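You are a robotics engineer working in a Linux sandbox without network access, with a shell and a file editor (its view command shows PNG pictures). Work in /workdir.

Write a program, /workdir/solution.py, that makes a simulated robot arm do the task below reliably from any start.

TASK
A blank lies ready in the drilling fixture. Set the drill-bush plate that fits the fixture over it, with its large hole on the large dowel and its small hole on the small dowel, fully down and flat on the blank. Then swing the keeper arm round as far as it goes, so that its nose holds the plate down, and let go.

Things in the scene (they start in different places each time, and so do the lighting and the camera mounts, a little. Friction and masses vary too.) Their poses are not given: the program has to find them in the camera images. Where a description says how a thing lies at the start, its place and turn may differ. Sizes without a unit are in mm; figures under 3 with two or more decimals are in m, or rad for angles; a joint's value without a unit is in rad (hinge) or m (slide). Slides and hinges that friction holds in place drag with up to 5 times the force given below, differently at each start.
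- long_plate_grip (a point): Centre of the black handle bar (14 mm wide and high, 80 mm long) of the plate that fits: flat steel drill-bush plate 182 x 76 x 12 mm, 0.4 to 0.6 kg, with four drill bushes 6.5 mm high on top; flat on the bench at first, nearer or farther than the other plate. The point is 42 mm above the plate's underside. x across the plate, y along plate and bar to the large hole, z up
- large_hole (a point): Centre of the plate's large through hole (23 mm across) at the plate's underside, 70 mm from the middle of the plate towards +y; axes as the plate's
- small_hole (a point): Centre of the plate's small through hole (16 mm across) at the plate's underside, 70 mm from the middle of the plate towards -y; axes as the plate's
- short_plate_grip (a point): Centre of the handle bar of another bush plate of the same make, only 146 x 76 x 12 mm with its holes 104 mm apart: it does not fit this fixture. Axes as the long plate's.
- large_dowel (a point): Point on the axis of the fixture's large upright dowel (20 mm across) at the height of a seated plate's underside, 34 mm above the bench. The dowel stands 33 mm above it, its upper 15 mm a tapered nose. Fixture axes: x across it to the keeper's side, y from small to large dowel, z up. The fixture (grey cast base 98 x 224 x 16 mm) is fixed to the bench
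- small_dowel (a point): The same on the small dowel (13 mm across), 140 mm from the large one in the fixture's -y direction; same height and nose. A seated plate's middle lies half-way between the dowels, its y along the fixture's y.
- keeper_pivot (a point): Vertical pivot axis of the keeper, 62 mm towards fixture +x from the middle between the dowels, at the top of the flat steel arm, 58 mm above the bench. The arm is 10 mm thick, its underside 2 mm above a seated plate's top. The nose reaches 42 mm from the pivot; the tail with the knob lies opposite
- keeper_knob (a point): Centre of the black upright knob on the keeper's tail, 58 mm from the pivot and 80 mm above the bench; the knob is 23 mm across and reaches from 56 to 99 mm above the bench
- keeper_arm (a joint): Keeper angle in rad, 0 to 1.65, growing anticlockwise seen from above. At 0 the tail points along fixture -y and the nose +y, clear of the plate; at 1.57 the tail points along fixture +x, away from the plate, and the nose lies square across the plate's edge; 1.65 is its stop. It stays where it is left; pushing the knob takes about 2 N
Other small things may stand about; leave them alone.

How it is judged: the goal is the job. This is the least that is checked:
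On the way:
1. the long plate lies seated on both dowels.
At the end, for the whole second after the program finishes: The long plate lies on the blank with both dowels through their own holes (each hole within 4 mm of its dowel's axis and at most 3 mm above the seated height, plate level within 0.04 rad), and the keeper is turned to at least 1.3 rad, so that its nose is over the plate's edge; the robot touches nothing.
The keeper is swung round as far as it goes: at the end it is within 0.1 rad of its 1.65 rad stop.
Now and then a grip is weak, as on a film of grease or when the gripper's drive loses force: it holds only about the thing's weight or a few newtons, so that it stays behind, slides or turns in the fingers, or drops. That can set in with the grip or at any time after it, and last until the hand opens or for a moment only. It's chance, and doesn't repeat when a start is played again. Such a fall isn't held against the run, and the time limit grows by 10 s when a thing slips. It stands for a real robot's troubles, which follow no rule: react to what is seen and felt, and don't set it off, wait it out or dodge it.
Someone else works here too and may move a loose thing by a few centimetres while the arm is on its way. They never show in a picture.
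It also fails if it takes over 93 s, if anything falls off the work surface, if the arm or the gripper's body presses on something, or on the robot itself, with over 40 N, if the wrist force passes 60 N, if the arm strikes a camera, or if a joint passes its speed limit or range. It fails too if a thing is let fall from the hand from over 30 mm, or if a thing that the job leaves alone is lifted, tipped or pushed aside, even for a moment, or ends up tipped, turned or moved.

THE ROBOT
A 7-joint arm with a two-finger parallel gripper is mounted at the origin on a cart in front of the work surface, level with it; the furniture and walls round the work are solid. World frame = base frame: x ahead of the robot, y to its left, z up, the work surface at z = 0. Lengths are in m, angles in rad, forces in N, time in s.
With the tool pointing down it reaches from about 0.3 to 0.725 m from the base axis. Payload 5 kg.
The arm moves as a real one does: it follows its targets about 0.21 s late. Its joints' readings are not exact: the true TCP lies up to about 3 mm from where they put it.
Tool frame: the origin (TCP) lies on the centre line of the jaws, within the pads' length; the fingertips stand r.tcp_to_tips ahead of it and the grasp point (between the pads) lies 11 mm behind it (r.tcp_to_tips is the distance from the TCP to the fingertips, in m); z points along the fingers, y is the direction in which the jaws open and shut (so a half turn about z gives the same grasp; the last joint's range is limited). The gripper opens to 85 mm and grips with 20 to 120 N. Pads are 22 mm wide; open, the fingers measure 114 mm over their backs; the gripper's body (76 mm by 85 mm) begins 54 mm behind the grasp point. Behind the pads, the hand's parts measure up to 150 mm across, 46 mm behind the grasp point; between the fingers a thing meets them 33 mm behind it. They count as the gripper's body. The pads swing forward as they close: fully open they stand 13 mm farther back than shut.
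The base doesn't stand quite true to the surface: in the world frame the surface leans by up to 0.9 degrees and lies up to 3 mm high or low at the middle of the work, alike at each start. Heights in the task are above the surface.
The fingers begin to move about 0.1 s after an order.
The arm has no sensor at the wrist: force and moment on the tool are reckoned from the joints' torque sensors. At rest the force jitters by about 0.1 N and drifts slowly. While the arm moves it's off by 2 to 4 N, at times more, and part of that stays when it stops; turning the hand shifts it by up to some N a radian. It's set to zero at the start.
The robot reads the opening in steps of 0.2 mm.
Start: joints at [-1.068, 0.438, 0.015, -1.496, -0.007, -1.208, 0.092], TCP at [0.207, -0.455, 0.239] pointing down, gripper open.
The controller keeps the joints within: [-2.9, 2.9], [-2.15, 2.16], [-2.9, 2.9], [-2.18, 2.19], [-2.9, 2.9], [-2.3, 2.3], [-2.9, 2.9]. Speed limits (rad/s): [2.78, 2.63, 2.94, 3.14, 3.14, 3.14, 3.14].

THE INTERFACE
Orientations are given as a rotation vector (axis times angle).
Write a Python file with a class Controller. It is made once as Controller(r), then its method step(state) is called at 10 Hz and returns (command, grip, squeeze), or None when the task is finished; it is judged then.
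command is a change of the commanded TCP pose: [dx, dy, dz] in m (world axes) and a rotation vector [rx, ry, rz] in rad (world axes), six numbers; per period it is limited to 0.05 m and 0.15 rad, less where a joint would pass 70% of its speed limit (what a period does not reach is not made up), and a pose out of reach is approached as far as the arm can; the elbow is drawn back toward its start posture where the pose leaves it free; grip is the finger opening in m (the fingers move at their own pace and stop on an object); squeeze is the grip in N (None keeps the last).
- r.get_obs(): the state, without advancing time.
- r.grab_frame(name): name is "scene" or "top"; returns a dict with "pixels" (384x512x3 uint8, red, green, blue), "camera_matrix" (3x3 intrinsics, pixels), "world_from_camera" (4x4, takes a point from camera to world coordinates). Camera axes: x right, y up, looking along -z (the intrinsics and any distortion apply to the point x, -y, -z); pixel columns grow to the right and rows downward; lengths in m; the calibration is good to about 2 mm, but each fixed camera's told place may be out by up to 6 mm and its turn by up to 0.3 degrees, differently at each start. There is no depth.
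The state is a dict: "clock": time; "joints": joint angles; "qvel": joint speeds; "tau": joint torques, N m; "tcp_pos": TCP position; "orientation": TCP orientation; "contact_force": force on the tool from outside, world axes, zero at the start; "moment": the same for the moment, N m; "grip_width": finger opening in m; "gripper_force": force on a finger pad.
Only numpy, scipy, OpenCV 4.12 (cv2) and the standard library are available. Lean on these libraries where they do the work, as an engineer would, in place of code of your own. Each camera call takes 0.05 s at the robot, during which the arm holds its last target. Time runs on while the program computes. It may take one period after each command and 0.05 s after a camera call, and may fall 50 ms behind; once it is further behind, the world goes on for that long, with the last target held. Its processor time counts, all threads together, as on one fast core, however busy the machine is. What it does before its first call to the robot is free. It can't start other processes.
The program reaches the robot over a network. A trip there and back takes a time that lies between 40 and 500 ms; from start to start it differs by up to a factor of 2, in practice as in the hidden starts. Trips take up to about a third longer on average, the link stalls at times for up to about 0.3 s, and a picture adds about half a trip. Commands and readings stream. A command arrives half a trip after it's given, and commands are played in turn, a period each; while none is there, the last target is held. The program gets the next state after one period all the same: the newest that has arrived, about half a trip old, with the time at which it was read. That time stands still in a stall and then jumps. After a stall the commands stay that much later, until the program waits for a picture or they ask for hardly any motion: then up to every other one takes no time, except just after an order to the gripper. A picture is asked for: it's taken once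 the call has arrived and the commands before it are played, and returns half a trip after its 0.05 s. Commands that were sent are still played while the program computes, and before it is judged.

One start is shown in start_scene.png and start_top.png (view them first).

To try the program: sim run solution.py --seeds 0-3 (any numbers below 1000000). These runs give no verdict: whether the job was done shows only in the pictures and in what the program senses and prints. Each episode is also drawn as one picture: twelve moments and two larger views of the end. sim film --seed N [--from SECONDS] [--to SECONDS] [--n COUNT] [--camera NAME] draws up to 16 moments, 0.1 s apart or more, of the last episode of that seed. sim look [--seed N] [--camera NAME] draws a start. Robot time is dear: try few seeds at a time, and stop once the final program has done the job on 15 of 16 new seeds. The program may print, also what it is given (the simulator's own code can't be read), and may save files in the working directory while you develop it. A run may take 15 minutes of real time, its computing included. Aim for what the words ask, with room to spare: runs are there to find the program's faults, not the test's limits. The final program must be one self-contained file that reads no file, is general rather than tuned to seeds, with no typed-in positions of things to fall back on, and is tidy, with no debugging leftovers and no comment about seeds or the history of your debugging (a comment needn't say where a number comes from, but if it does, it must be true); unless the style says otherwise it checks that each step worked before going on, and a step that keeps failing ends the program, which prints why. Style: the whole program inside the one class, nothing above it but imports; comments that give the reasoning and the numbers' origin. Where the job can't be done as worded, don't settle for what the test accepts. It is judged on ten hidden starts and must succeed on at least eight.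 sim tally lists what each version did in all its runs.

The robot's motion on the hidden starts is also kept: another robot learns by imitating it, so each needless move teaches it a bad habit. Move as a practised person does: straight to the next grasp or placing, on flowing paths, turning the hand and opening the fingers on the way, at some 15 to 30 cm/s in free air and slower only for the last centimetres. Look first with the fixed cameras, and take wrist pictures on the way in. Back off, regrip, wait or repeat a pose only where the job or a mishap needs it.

View /workdir/start_scene.png

View /workdir/start_top.png

```bash
cd /workdir; ls -la; sim --help; sim run --help; sim look --help; sim film --help; nproc; python3 -c "import cv2,scipy,numpy;print(cv2.__version__,scipy.__version__,numpy.__version__)"
```

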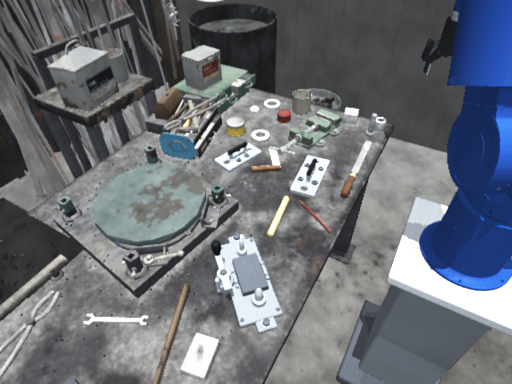

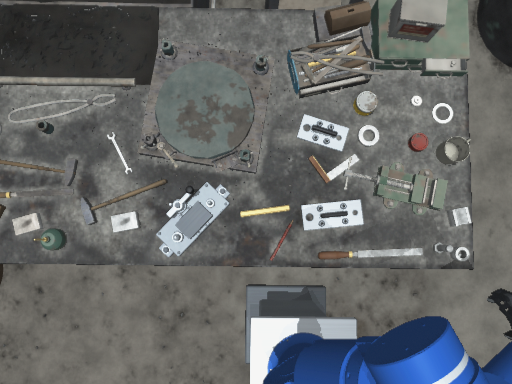

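```text
total 600
drwxr-xr-x  3 agent agent   4096 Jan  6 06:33 .
drwxr-xr-x 23 root  root    4096 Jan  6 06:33 ..
drwxr-xr-x  2 agent agent   4096 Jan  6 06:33 pics
-rw-r--r--  1 agent agent 314443 Jan  1  1970 start_scene.png
-rw-r--r--  1 agent agent 283658 Jan  1  1970 start_top.png
usage: sim [-h] {run,look,film,tally} ...

positional arguments:
  {run,look,film,tally}

options:
  -h, --help            show this help message and exit
usage: sim run [-h] [--seeds SEEDS] [--film] program

positional arguments:
  program

options:
  -h, --help     show this help message and exit
  --seeds SEEDS
  --film
usage: sim look [-h] [--seed SEED] [--camera CAMERA]

options:
  -h, --help       show this help message and exit
  --seed SEED
  --camera CAMERA
usage: sim film [-h] [--seed SEED] [--from START] [--to STOP] [--n N]
                [--camera CAMERA]

options:
  -h, --help       show this help message and exit
  --seed SEED
  --from START
  --to STOP
  --n N
  --camera CAMERA
4
4.12.0 1.16.1 2.3.5
```

```bash
cd /workdir; mkdir -p data; cat > grab.py <<'E'
import numpy as np, pickle, time, os
class Controller:
    def __init__(s,r):
        s.r=r; d={}
        d['obs']=r.get_obs()
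        for n in ('top','scene'):
            d[n]=r.grab_frame(n)
        d['top2']=r.grab_frame('top')
        d['obs2']=r.get_obs()
        k=len(os.listdir('data'))
        pickle.dump(d,open('data/s%d.pkl'%k,'wb'))
        if k==0:
            print(d['obs'],d['obs2'],r.tcp_to_tips,[a for a in dir(r) if a[0]!='_'])
        for n in ('top','scene'):
            print({a:b for a,b in d[n].items() if a!='pixels'})
    def step(s,st): return None
E
time sim run grab.py --seeds 0-3; ls data pics
```

```text
seed 0: ran (2.33 s)
  peaks (forces smoothed over 0.04 s; joint_speed as a share of its limit): {'wrist_N': 0.03, 'joint_speed': 0.0}
  printed:
    {'clock': 0.0, 'joints': array([-1.0677196 ,  0.43812503,  0.01511082, -1.49680814, -0.00671644,
           -1.20804215,  0.09172992]), 'qvel': array([-8.15543446e-04, -1.19398656e-04, -5.04095473e-04,  4.19066466e-05,
            3.63226914e-04,  1.16904991e-03,  2.01688621e-04]), 'tau': array([ 2.23148828e-01, -5.20187924e+01, -3.31656625e+00,  1.89889547e+01,
           -1.09718836e+00,  6.52869772e-03,  5.22112008e-03]), 'tcp_pos': array([ 0.20732   , -0.45457808,  0.23878096]), 'orientation': array([-2.64182201e+00,  1.69875451e+00,  1.75640970e-03]), 'contact_force': array([0., 0., 0.]), 'moment': array([-0.00287144, -0.00185735, -0.0043191 ]), 'gripper_force': 0.0, 'grip_width': 0.08547} {'clock': 0.925, 'joints': array([-1.06771762,  0.43812127,  0.01507876, -1.49683752, -0.00671797,
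           -1.20800618,  0.09168687]), 'qvel': array([ 0.00021009, -0.00037833,  0.00047328, -0.00018484, -0.00025467,
           -0.00012271, -0.00042334]), 'tau': array([ 2.51967742e-01, -5.20120678e+01, -3.29631234e+00,  1.89223847e+01,
           -1.08398538e+00, -4.74511479e-02, -8.39783748e-03]), 'tcp_pos': array([ 0.20730442, -0.45458121,  0.23877542]), 'orientation': array([-2.64185131e+00,  1.69874215e+00,  1.75316803e-03]), 'contact_force': array([ 0.03152473, -0.13105816, -0.01995228]), 'moment': array([-0.02774001, -0.01930743, -0.00451445]), 'gripper_force': 0.0, 'grip_width': 0.08547} 0.008 ['Unreachable', 'get_obs', 'grab_frame', 'tcp_to_tips']
    {'camera_matrix': array([[452.44767079,   0.        , 254.62014504],
           [  0.        , 452.44767079, 188.67308509],
           [  0.        ,   0.        ,   1.        ]]), 'world_from_camera': array([[ 2.66924654e-03,  9.94865455e-01, -1.01171148e-01,
             4.19343411e-01],
           [-9.99996299e-01,  2.70879587e-03,  2.53538358e-04,
             1.77924693e-01],
           [ 5.26288542e-04,  1.01170097e-01,  9.94869004e-01,
             1.38592896e+00],
           [ 0.00000000e+00,  0.00000000e+00,  0.00000000e+00,
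             1.00000000e+00]])}
    {'camera_matrix': array([[344.03309075,   0.        , 254.68398961],
           [  0.        , 344.03309075, 191.8648089 ],
           [  0.        ,   0.        ,   1.        ]]), 'world_from_camera': array([[-0.8657804 ,  0.35529436, -0.35240632,  0.19713073],
           [-0.50028042, -0.63139075,  0.59250757,  0.6892133 ],
           [-0.0119915 ,  0.68928343,  0.72439255,  0.73821574],
           [ 0.        ,  0.        ,  0.        ,  1.        ]])}
seed 1: ran (2.32 s)
  peaks (forces smoothed over 0.04 s; joint_speed as a share of its limit): {'wrist_N': 0.03, 'joint_speed': 0.0}
  printed:
    {'camera_matrix': array([[452.44767079,   0.        , 254.62014504],
           [  0.        , 452.44767079, 188.67308509],
           [  0.        ,   0.        ,   1.        ]]), 'world_from_camera': array([[-0.01922174,  0.99687301, -0.07664678,  0.41908632],
           [-0.99980793, -0.01887182,  0.00528707,  0.16723986],
           [ 0.00382407,  0.07673369,  0.99704429,  1.38143329],
           [ 0.        ,  0.        ,  0.        ,  1.        ]])}
    {'camera_matrix': array([[344.03309075,   0.        , 254.68398961],
           [  0.        , 344.03309075, 191.8648089 ],
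           [  0.        ,   0.        ,   1.        ]]), 'world_from_camera': array([[-0.83339611,  0.40205706, -0.37921109,  0.21332128],
           [-0.55267487, -0.60479375,  0.57338905,  0.70759478],
           [ 0.00119062,  0.68744065,  0.72623959,  0.74078839],
           [ 0.        ,  0.        ,  0.        ,  1.        ]])}
seed 2: ran (2.57 s)
  peaks (forces smoothed over 0.04 s; joint_speed as a share of its limit): {'wrist_N': 0.03, 'joint_speed': 0.0}
  printed:
    {'camera_matrix': array([[452.44767079,   0.        , 254.62014504],
           [  0.        , 452.44767079, 188.67308509],
           [  0.        ,   0.        ,   1.        ]]), 'world_from_camera': array([[-0.02936012,  0.99476538, -0.09787654,  0.40557281],
           [-0.99954427, -0.02990563, -0.00411071,  0.15967821],
           [-0.00701625,  0.09771125,  0.99519007,  1.41039366],
           [ 0.        ,  0.        ,  0.        ,  1.        ]])}
    {'camera_matrix': array([[344.03309075,   0.        , 254.68398961],
           [  0.        , 344.03309075, 191.8648089 ],
           [  0.        ,   0.        ,   1.        ]]), 'world_from_camera': array([[-0.84208158,  0.39631128, -0.365836  ,  0.19252966],
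           [-0.5393134 , -0.61079332,  0.57971767,  0.68890229],
           [ 0.00629847,  0.68546983,  0.72807379,  0.74684189],
           [ 0.        ,  0.        ,  0.        ,  1.        ]])}
seed 3: ran (2.21 s)
  peaks (forces smoothed over 0.04 s; joint_speed as a share of its limit): {'wrist_N': 0.03, 'joint_speed': 0.0}
  printed:
    {'camera_matrix': array([[452.44767079,   0.        , 254.62014504],
           [  0.        , 452.44767079, 188.67308509],
           [  0.        ,   0.        ,   1.        ]]), 'world_from_camera': array([[-0.01250557,  0.9963685 , -0.08422246,  0.42078498],
           [-0.9999096 , -0.01287712, -0.00386973,  0.15925868],
           [-0.00494022,  0.08416645,  0.99643946,  1.405197  ],
           [ 0.        ,  0.        ,  0.        ,  1.        ]])}
    {'camera_matrix': array([[344.03309075,   0.        , 254.68398961],
           [  0.        , 344.03309075, 191.8648089 ],
           [  0.        ,   0.        ,   1.        ]]), 'world_from_camera': array([[-0.83109197,  0.41711802, -0.36782972,  0.20211407],
           [-0.55573447, -0.59779732,  0.57775216,  0.700573  ],
           [ 0.02110321,  0.68458083,  0.72863141,  0.75104986],
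           [ 0.        ,  0.        ,  0.        ,  1.        ]])}
4 run
data:
s0.pkl
s1.pkl
s2.pkl
s3.pkl

pics:

real	0m11.777s
user	0m0.022s
sys	0m0.009s
```

```bash
cd /workdir; cat > v.py <<'E'
import pickle,cv2,numpy as np
rows=[]
for k in range(4):
    d=pickle.load(open(f'data/s{k}.pkl','rb'))
    rows.append(np.hstack([d['top']['pixels'],d['scene']['pixels']]))
    print(np.std(d['top']['pixels'].astype(float)-d['top2']['pixels']), d['top'].keys())
cv2.imwrite('pics/a.png',np.vstack(rows)[...,::-1])
d=pickle.load(open(f'data/s0.pkl','rb'))
cv2.imwrite('pics/b.png',cv2.resize(d['top']['pixels'][90:280,130:390,::-1],None,fx=6,fy=6,interpolation=cv2.INTER_CUBIC))
cv2.imwrite('pics/c.png',cv2.resize(d['scene']['pixels'][120:350,170:370,::-1],None,fx=6,fy=6,interpolation=cv2.INTER_CUBIC))
E
python3 v.py
```

View /workdir/pics/a.png

View /workdir/pics/b.png

View /workdir/pics/c.png

```text
0.6333720577969383 dict_keys(['pixels', 'camera_matrix', 'world_from_camera'])
0.6501411508190988 dict_keys(['pixels', 'camera_matrix', 'world_from_camera'])
0.6443781613629037 dict_keys(['pixels', 'camera_matrix', 'world_from_camera'])
0.6396993189554878 dict_keys(['pixels', 'camera_matrix', 'world_from_camera'])
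```

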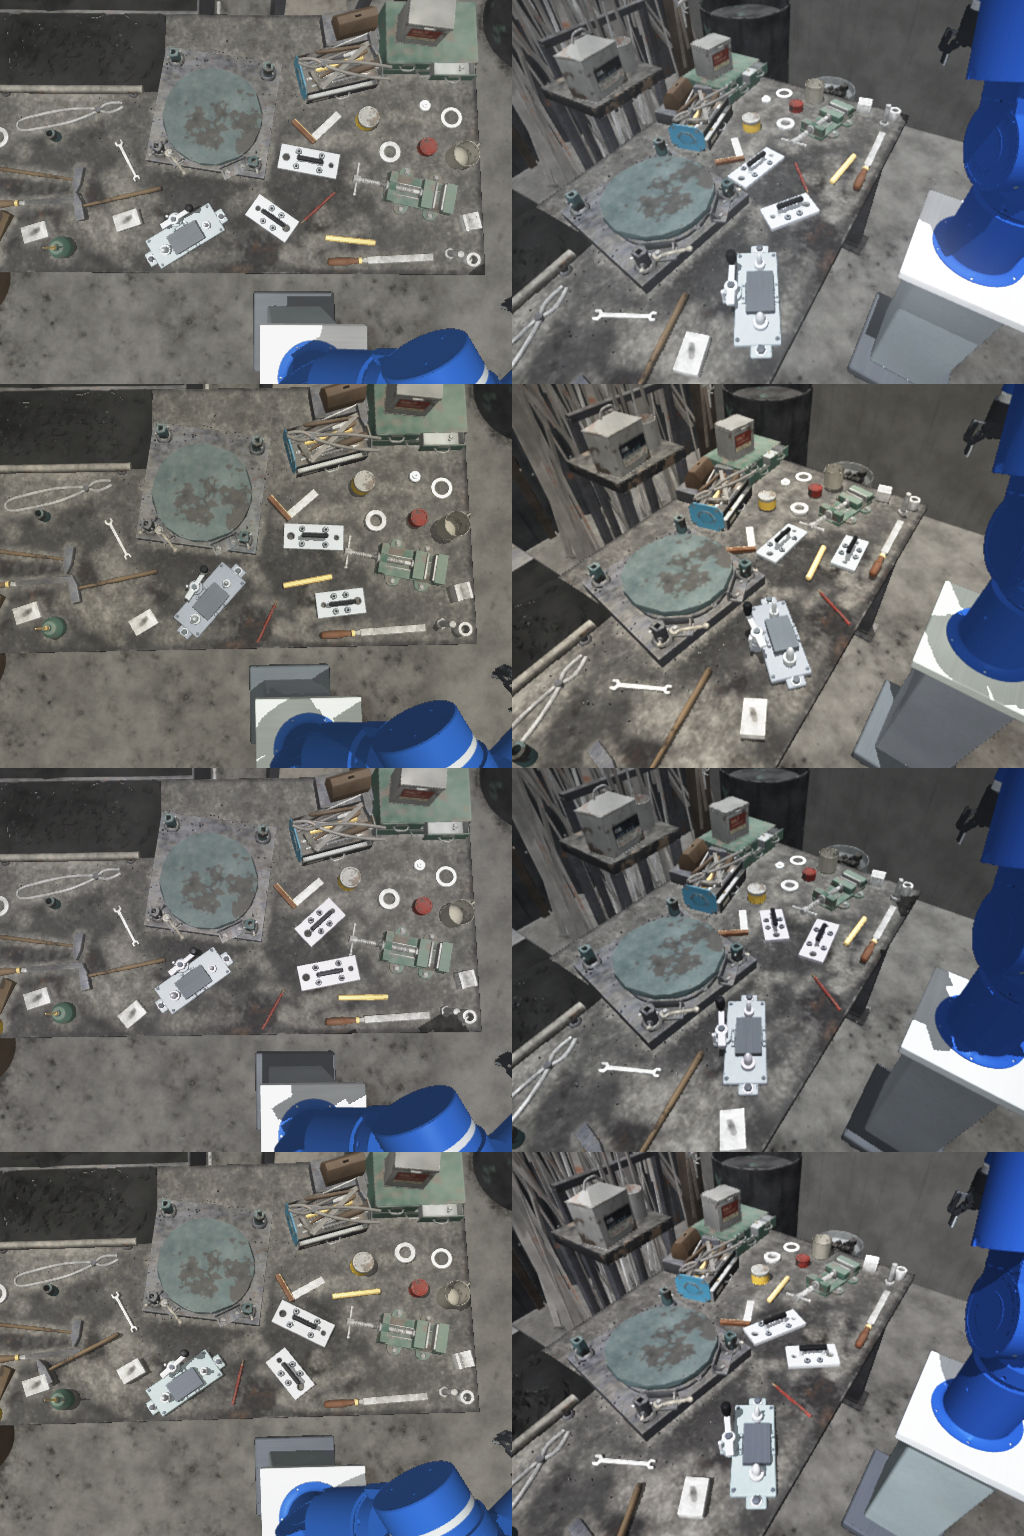

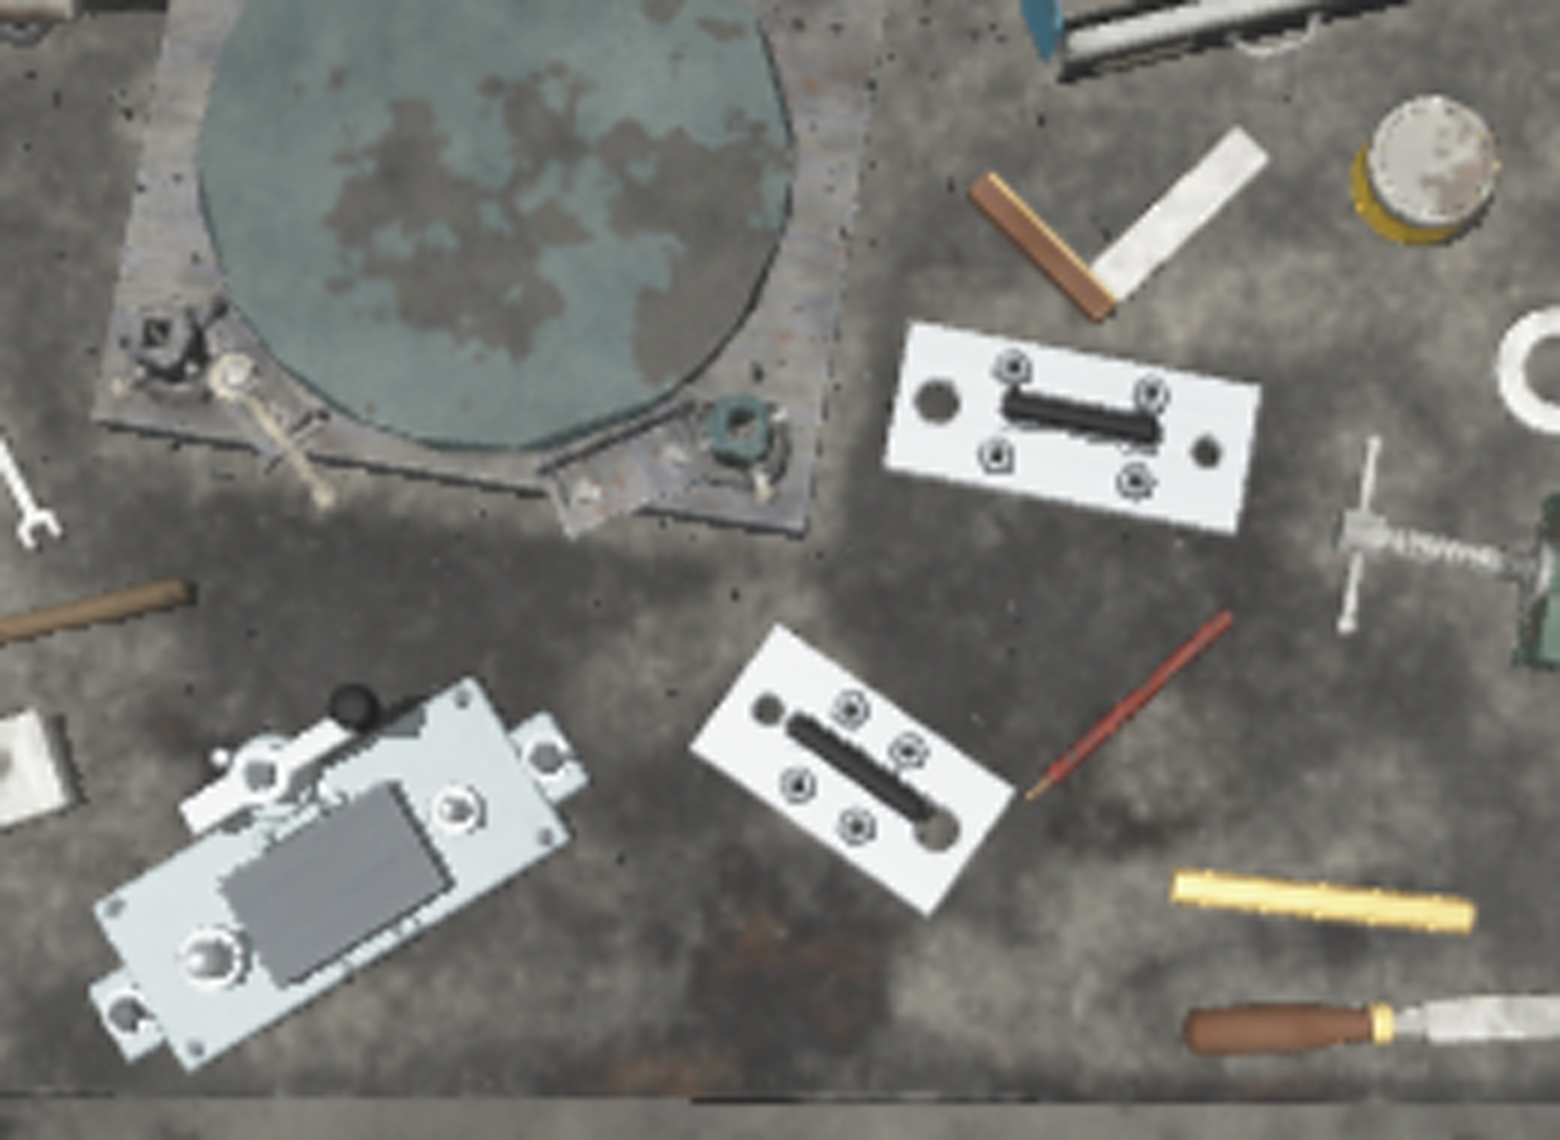

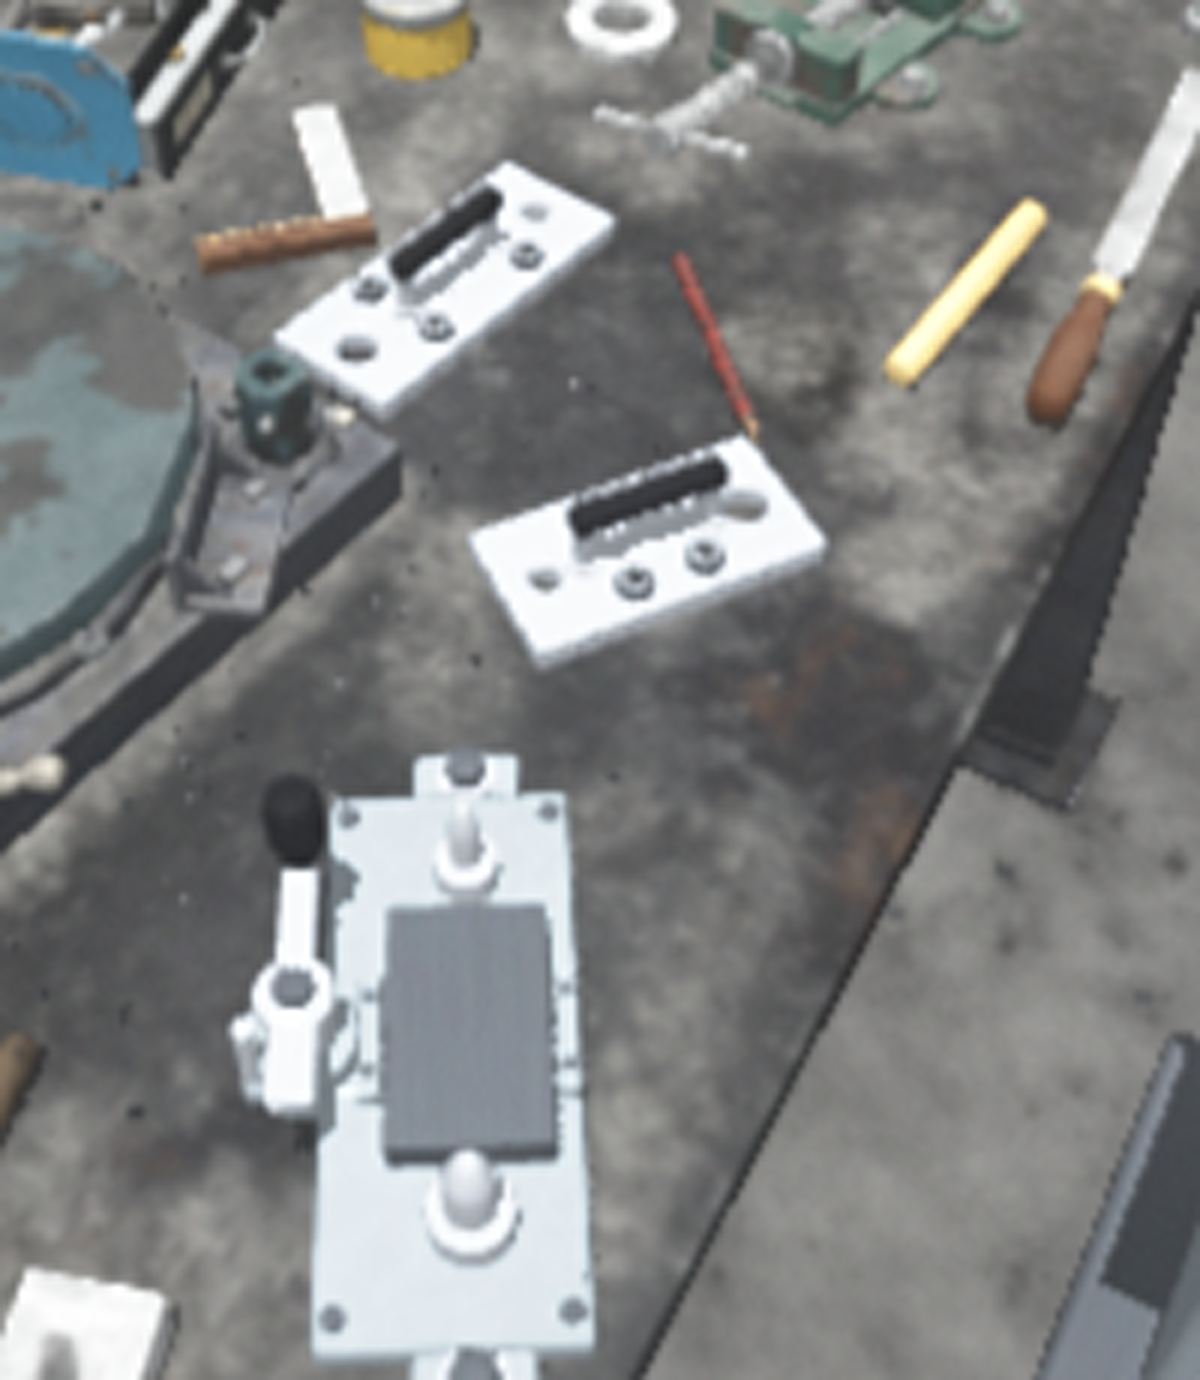

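```bash
cd /workdir; sed -i '/print/d;/if k==0/d;/top2/d' grab.py; python3 - <<'E'
s=open('grab.py').read().replace("        for n in ('top','scene'):\n    def","    def")
open('grab.py','w').write(s)
E
sim run grab.py --seeds 4-15 | grep seed; cat > v.py <<'E'
import pickle,cv2,numpy as np
ims=[pickle.load(open(f'data/s{k}.pkl','rb'))['top']['pixels'][70:290,90:430] for k in range(4,16)]
cv2.imwrite('pics/a.png',cv2.resize(np.vstack([np.hstack(ims[i:i+3]) for i in range(0,12,3)])[...,::-1],None,fx=1.6,fy=1.6,interpolation=cv2.INTER_CUBIC))
ims=[pickle.load(open(f'data/s{k}.pkl','rb'))['scene']['pixels'][110:384,130:400] for k in range(4,16)]
cv2.imwrite('pics/b.png',cv2.resize(np.vstack([np.hstack(ims[i:i+4]) for i in range(0,12,4)])[...,::-1],None,fx=1.6,fy=1.6,interpolation=cv2.INTER_CUBIC))
E
python3 v.py
```

View /workdir/pics/a.png

View /workdir/pics/b.png

```text
seed 4: ran (1.92 s)
seed 5: ran (2.09 s)
seed 6: ran (1.81 s)
seed 7: ran (1.92 s)
seed 8: ran (2.06 s)
seed 9: ran (2.01 s)
seed 10: ran (1.84 s)
seed 11: ran (1.82 s)
seed 12: ran (1.81 s)
seed 13: ran (1.96 s)
seed 14: ran (2.12 s)
seed 15: ran (2.11 s)
```

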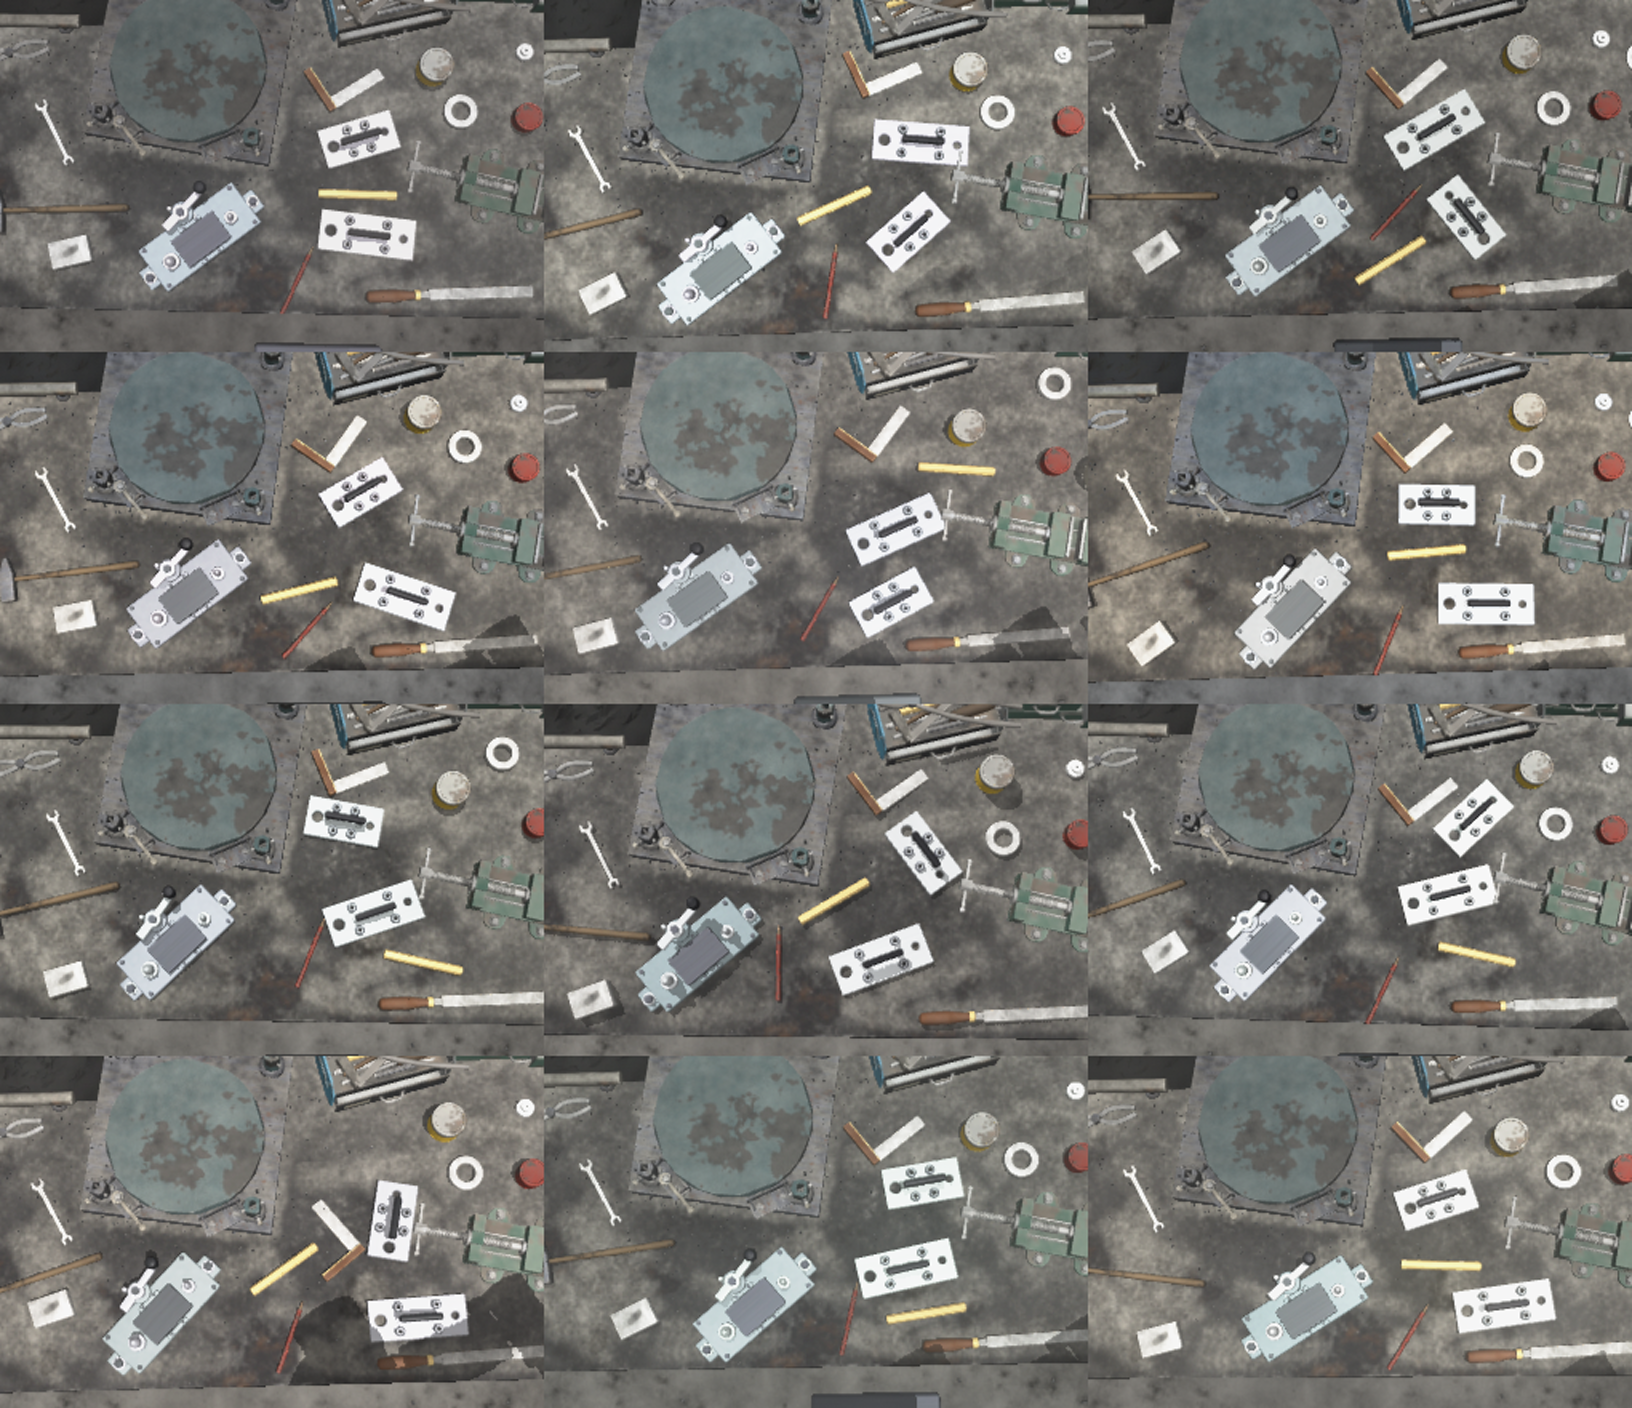

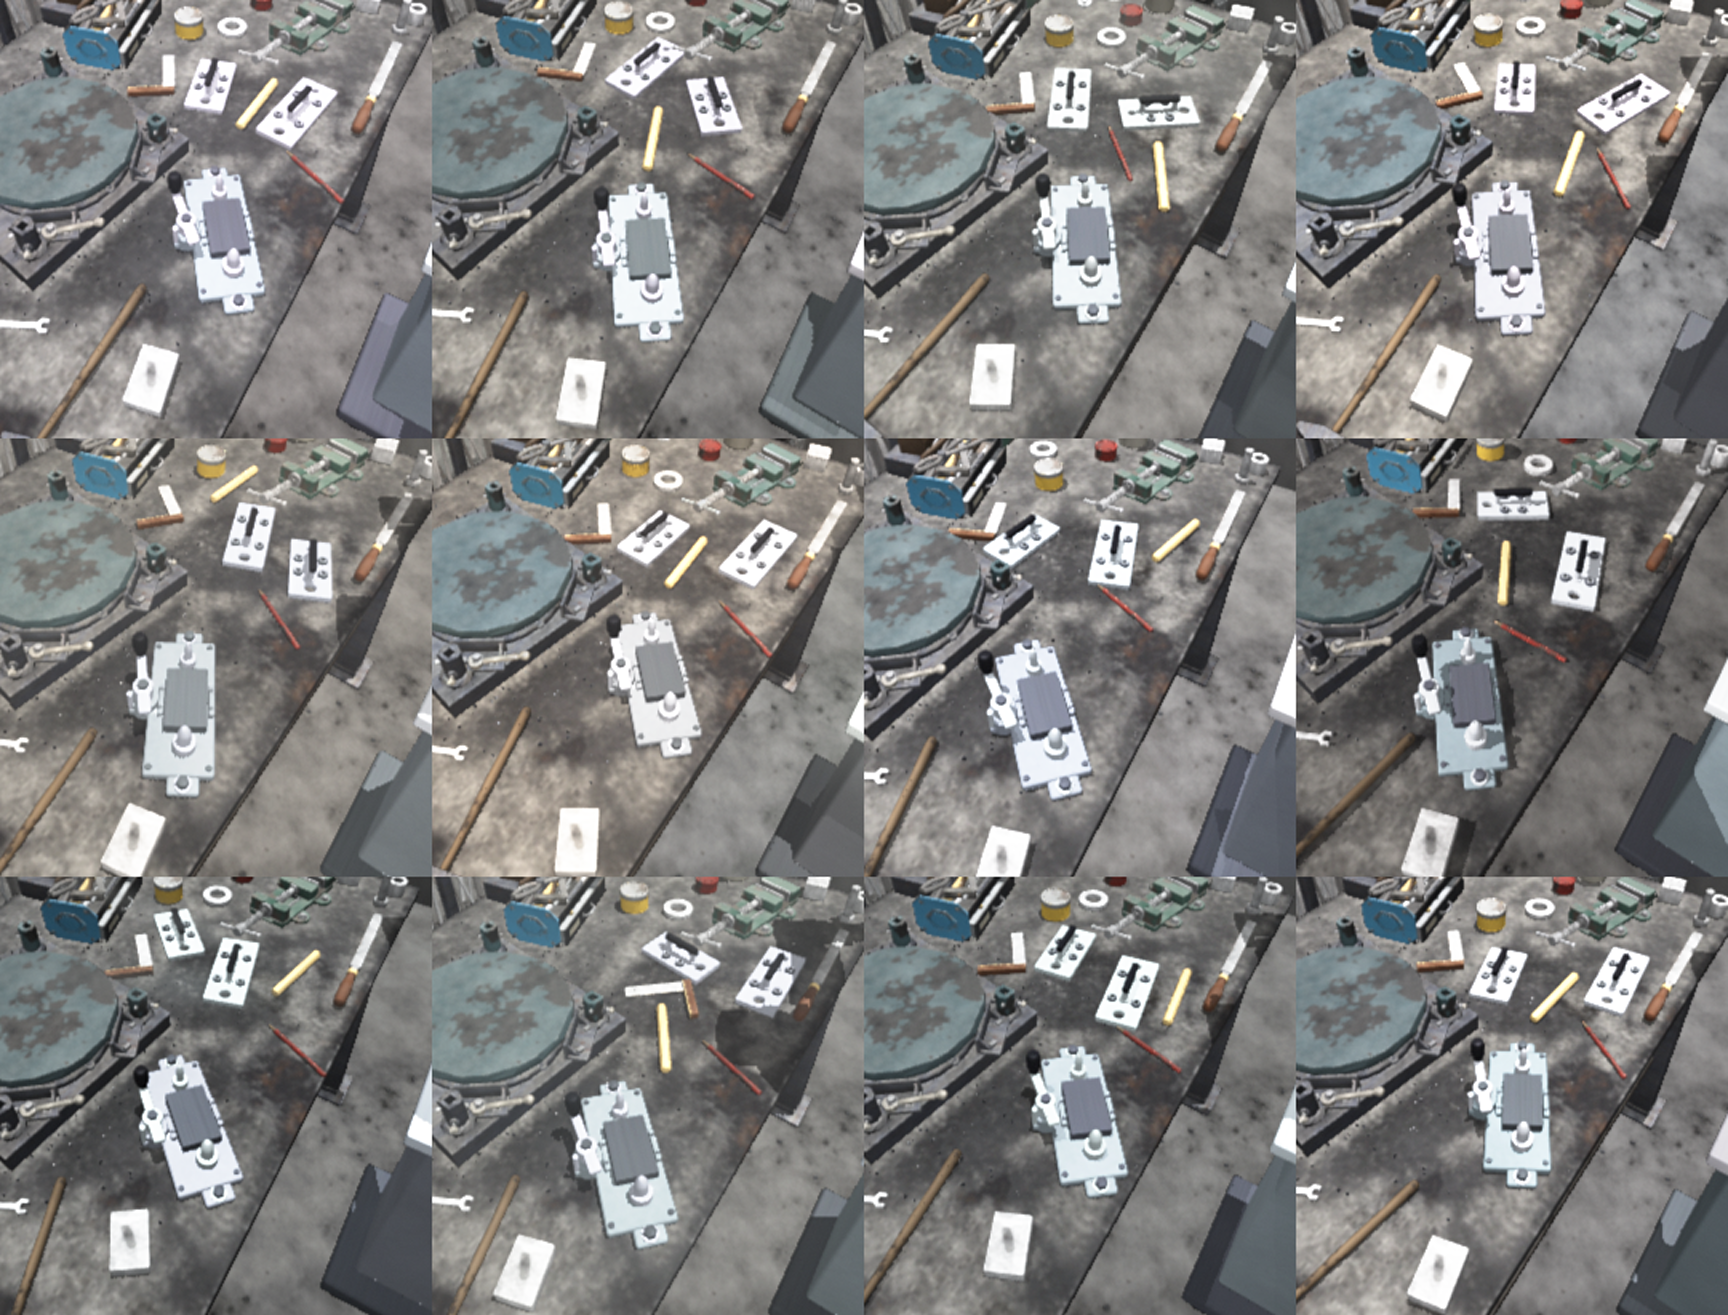

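```bash
cd /workdir; cat > proto.py <<'E'
import pickle,cv2,numpy as np,time
from scipy.spatial.transform import Rotation as Rot
from scipy.optimize import least_squares
def load(k): return pickle.load(open(f'data/s{k}.pkl','rb'))
def proj(f,P):
    T=f['world_from_camera'];c=(P-T[:3,3])@T[:3,:3]*[1,-1,-1];u=c@f['camera_matrix'].T
    return u[...,:2]/u[...,2:]
def rect(f,x,y,yaw,z,w,h,res):
    a,b=np.meshgrid(np.arange(-w,w+1e-9,res),np.arange(h,-h-1e-9,-res))
    P=np.stack([x+a*np.cos(yaw)-b*np.sin(yaw),y+a*np.sin(yaw)+b*np.cos(yaw),a*0+z],-1)
    u=proj(f,P).astype('f4')
    return cv2.remap(f['pixels'],u[...,0],u[...,1],cv2.INTER_CUBIC)
def templ(shapes,yaw,res,n):
    a,b=np.meshgrid(np.arange(-n*2,n*2+1)*res/2,np.arange(n*2,-n*2-1,-1)*res/2)
    x=(a*np.cos(yaw)+b*np.sin(yaw))*1e3;y=(-a*np.sin(yaw)+b*np.cos(yaw))*1e3
    t=np.full(a.shape,np.nan)
    for s in shapes:
        m=(abs(x-s[1])<s[3])&(abs(y-s[2])<s[4]) if len(s)==5 else np.hypot(x-s[1],y-s[2])<s[3]
        t[m]=s[0]
    m=~np.isnan(t);t=np.where(m,t-np.nanmean(t),0)
    return cv2.GaussianBlur(t,(0,0),1)[::2,::2].astype('f4')
PL=[(.3,0,0,48,101),(1,0,0,38,91),(.3,0,70,11.5),(.3,0,-70,8),(.1,0,0,7,40)]
FX=[(.3,0,0,60,124),(.8,0,0,49,112),(.4,0,0,30,45),(1,62,0,8,42),(0,62,-58,12)]
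if __name__=='__main__':
  out={}
  for k in range(16):
    d=load(k);r={}
    for nm,sh,z in(('p',PL,.012),('f',FX,.016)):
        g=rect(d['top'],.5,.1,0,z,.36,.6,.003).mean(2).astype('f4')
        best=[]
        for yaw in np.radians(np.arange(0,360,4)):
            s=cv2.matchTemplate(g,templ(sh,yaw,.003,46),cv2.TM_CCOEFF);_,v,_,l=cv2.minMaxLoc(s)
            best.append((v,.5-.36+(l[0]+46)*.003,.7-(l[1]+46)*.003,yaw))
        r[nm]=max(best)[1:]
    print(k,np.round(r['p'],3),np.round(r['f'],3));out[k]=r
  # photometric alignment to the running mean
  for nm,z,w,h in(('p',.012,.06,.11),('f',.016,.11,.15)):
    for it in range(3):
        ref=np.mean([rect(load(k)['top'],*out[k][nm],z,w,h,.001).mean(2) for k in out],0)
        for k in out:
            f=load(k)['top'];f['pixels']=f['pixels'].astype('f4')
            def res(p):
                g=rect(f,p[0]/1e3,p[1]/1e3,p[2]/100,z,w,h,.001).mean(2);return ((g-g.mean())/g.std()-(ref-ref.mean())/ref.std()).ravel()
            p=np.array(out[k][nm])*[1e3,1e3,100]
            for i in range(4):
                r0=res(p);J=np.stack([(res(p+e*.5)-res(p-e*.5)) for e in np.eye(3)],1);p-=np.linalg.lstsq(J,r0,rcond=None)[0]
            out[k][nm]=tuple(p/[1e3,1e3,100])
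  pickle.dump(out,open('coarse.pkl','wb'))
  ims=[]
  for nm,z,w in(('p',.012,.05),('f',.016,.1),('f',.034,.1)):
    im=np.mean([rect(load(k)['top'],*out[k][nm],z,w,.15,.00025) for k in out],0).astype('u1')[...,::-1].copy()
    for v in np.arange(-150,151,10):
        cv2.line(im,(0,int(600-v*4)),(8 if v%50 else 20,int(600-v*4)),(0,0,255));cv2.line(im,(int(w*4000+v*4),0),(int(w*4000+v*4),8 if v%50 else 20),(0,0,255))
    ims.append(im)
  cv2.imwrite('pics/a.png',np.hstack(ims))
E
python3 proto.py
```

View /workdir/pics/a.png

```text
0 [0.647 0.013 6.074] [0.416 0.388 0.559]
1 [ 0.632 -0.02   6.213] [0.446 0.298 0.838]
2 [ 0.488 -0.062  0.209] [0.47  0.355 0.628]
3 [0.596 0.013 5.794] [0.422 0.388 0.559]
4 [ 0.458 -0.044  6.213] [0.443 0.277 0.698]
5 [ 0.488 -0.044  3.84 ] [0.422 0.325 0.628]
6 [ 0.65  -0.017  0.489] [0.44  0.262 0.628]
7 [ 0.44  -0.107  5.934] [0.452 0.313 0.628]
8 [ 0.563 -0.026  0.419] [0.443 0.361 0.628]
9 [ 0.428 -0.101  6.213] [0.431 0.268 0.768]
10 [ 0.518 -0.029  0.349] [0.458 0.352 0.768]
11 [0.44  0.028 0.349] [0.446 0.376 0.698]
12 [ 0.554 -0.029  0.279] [0.452 0.319 0.838]
13 [ 0.422 -0.116  0.07 ] [0.44  0.364 0.838]
14 [ 0.488 -0.011  0.209] [0.425 0.277 0.698]
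15 [ 0.431 -0.113  0.14 ] [0.428 0.262 0.559]
```

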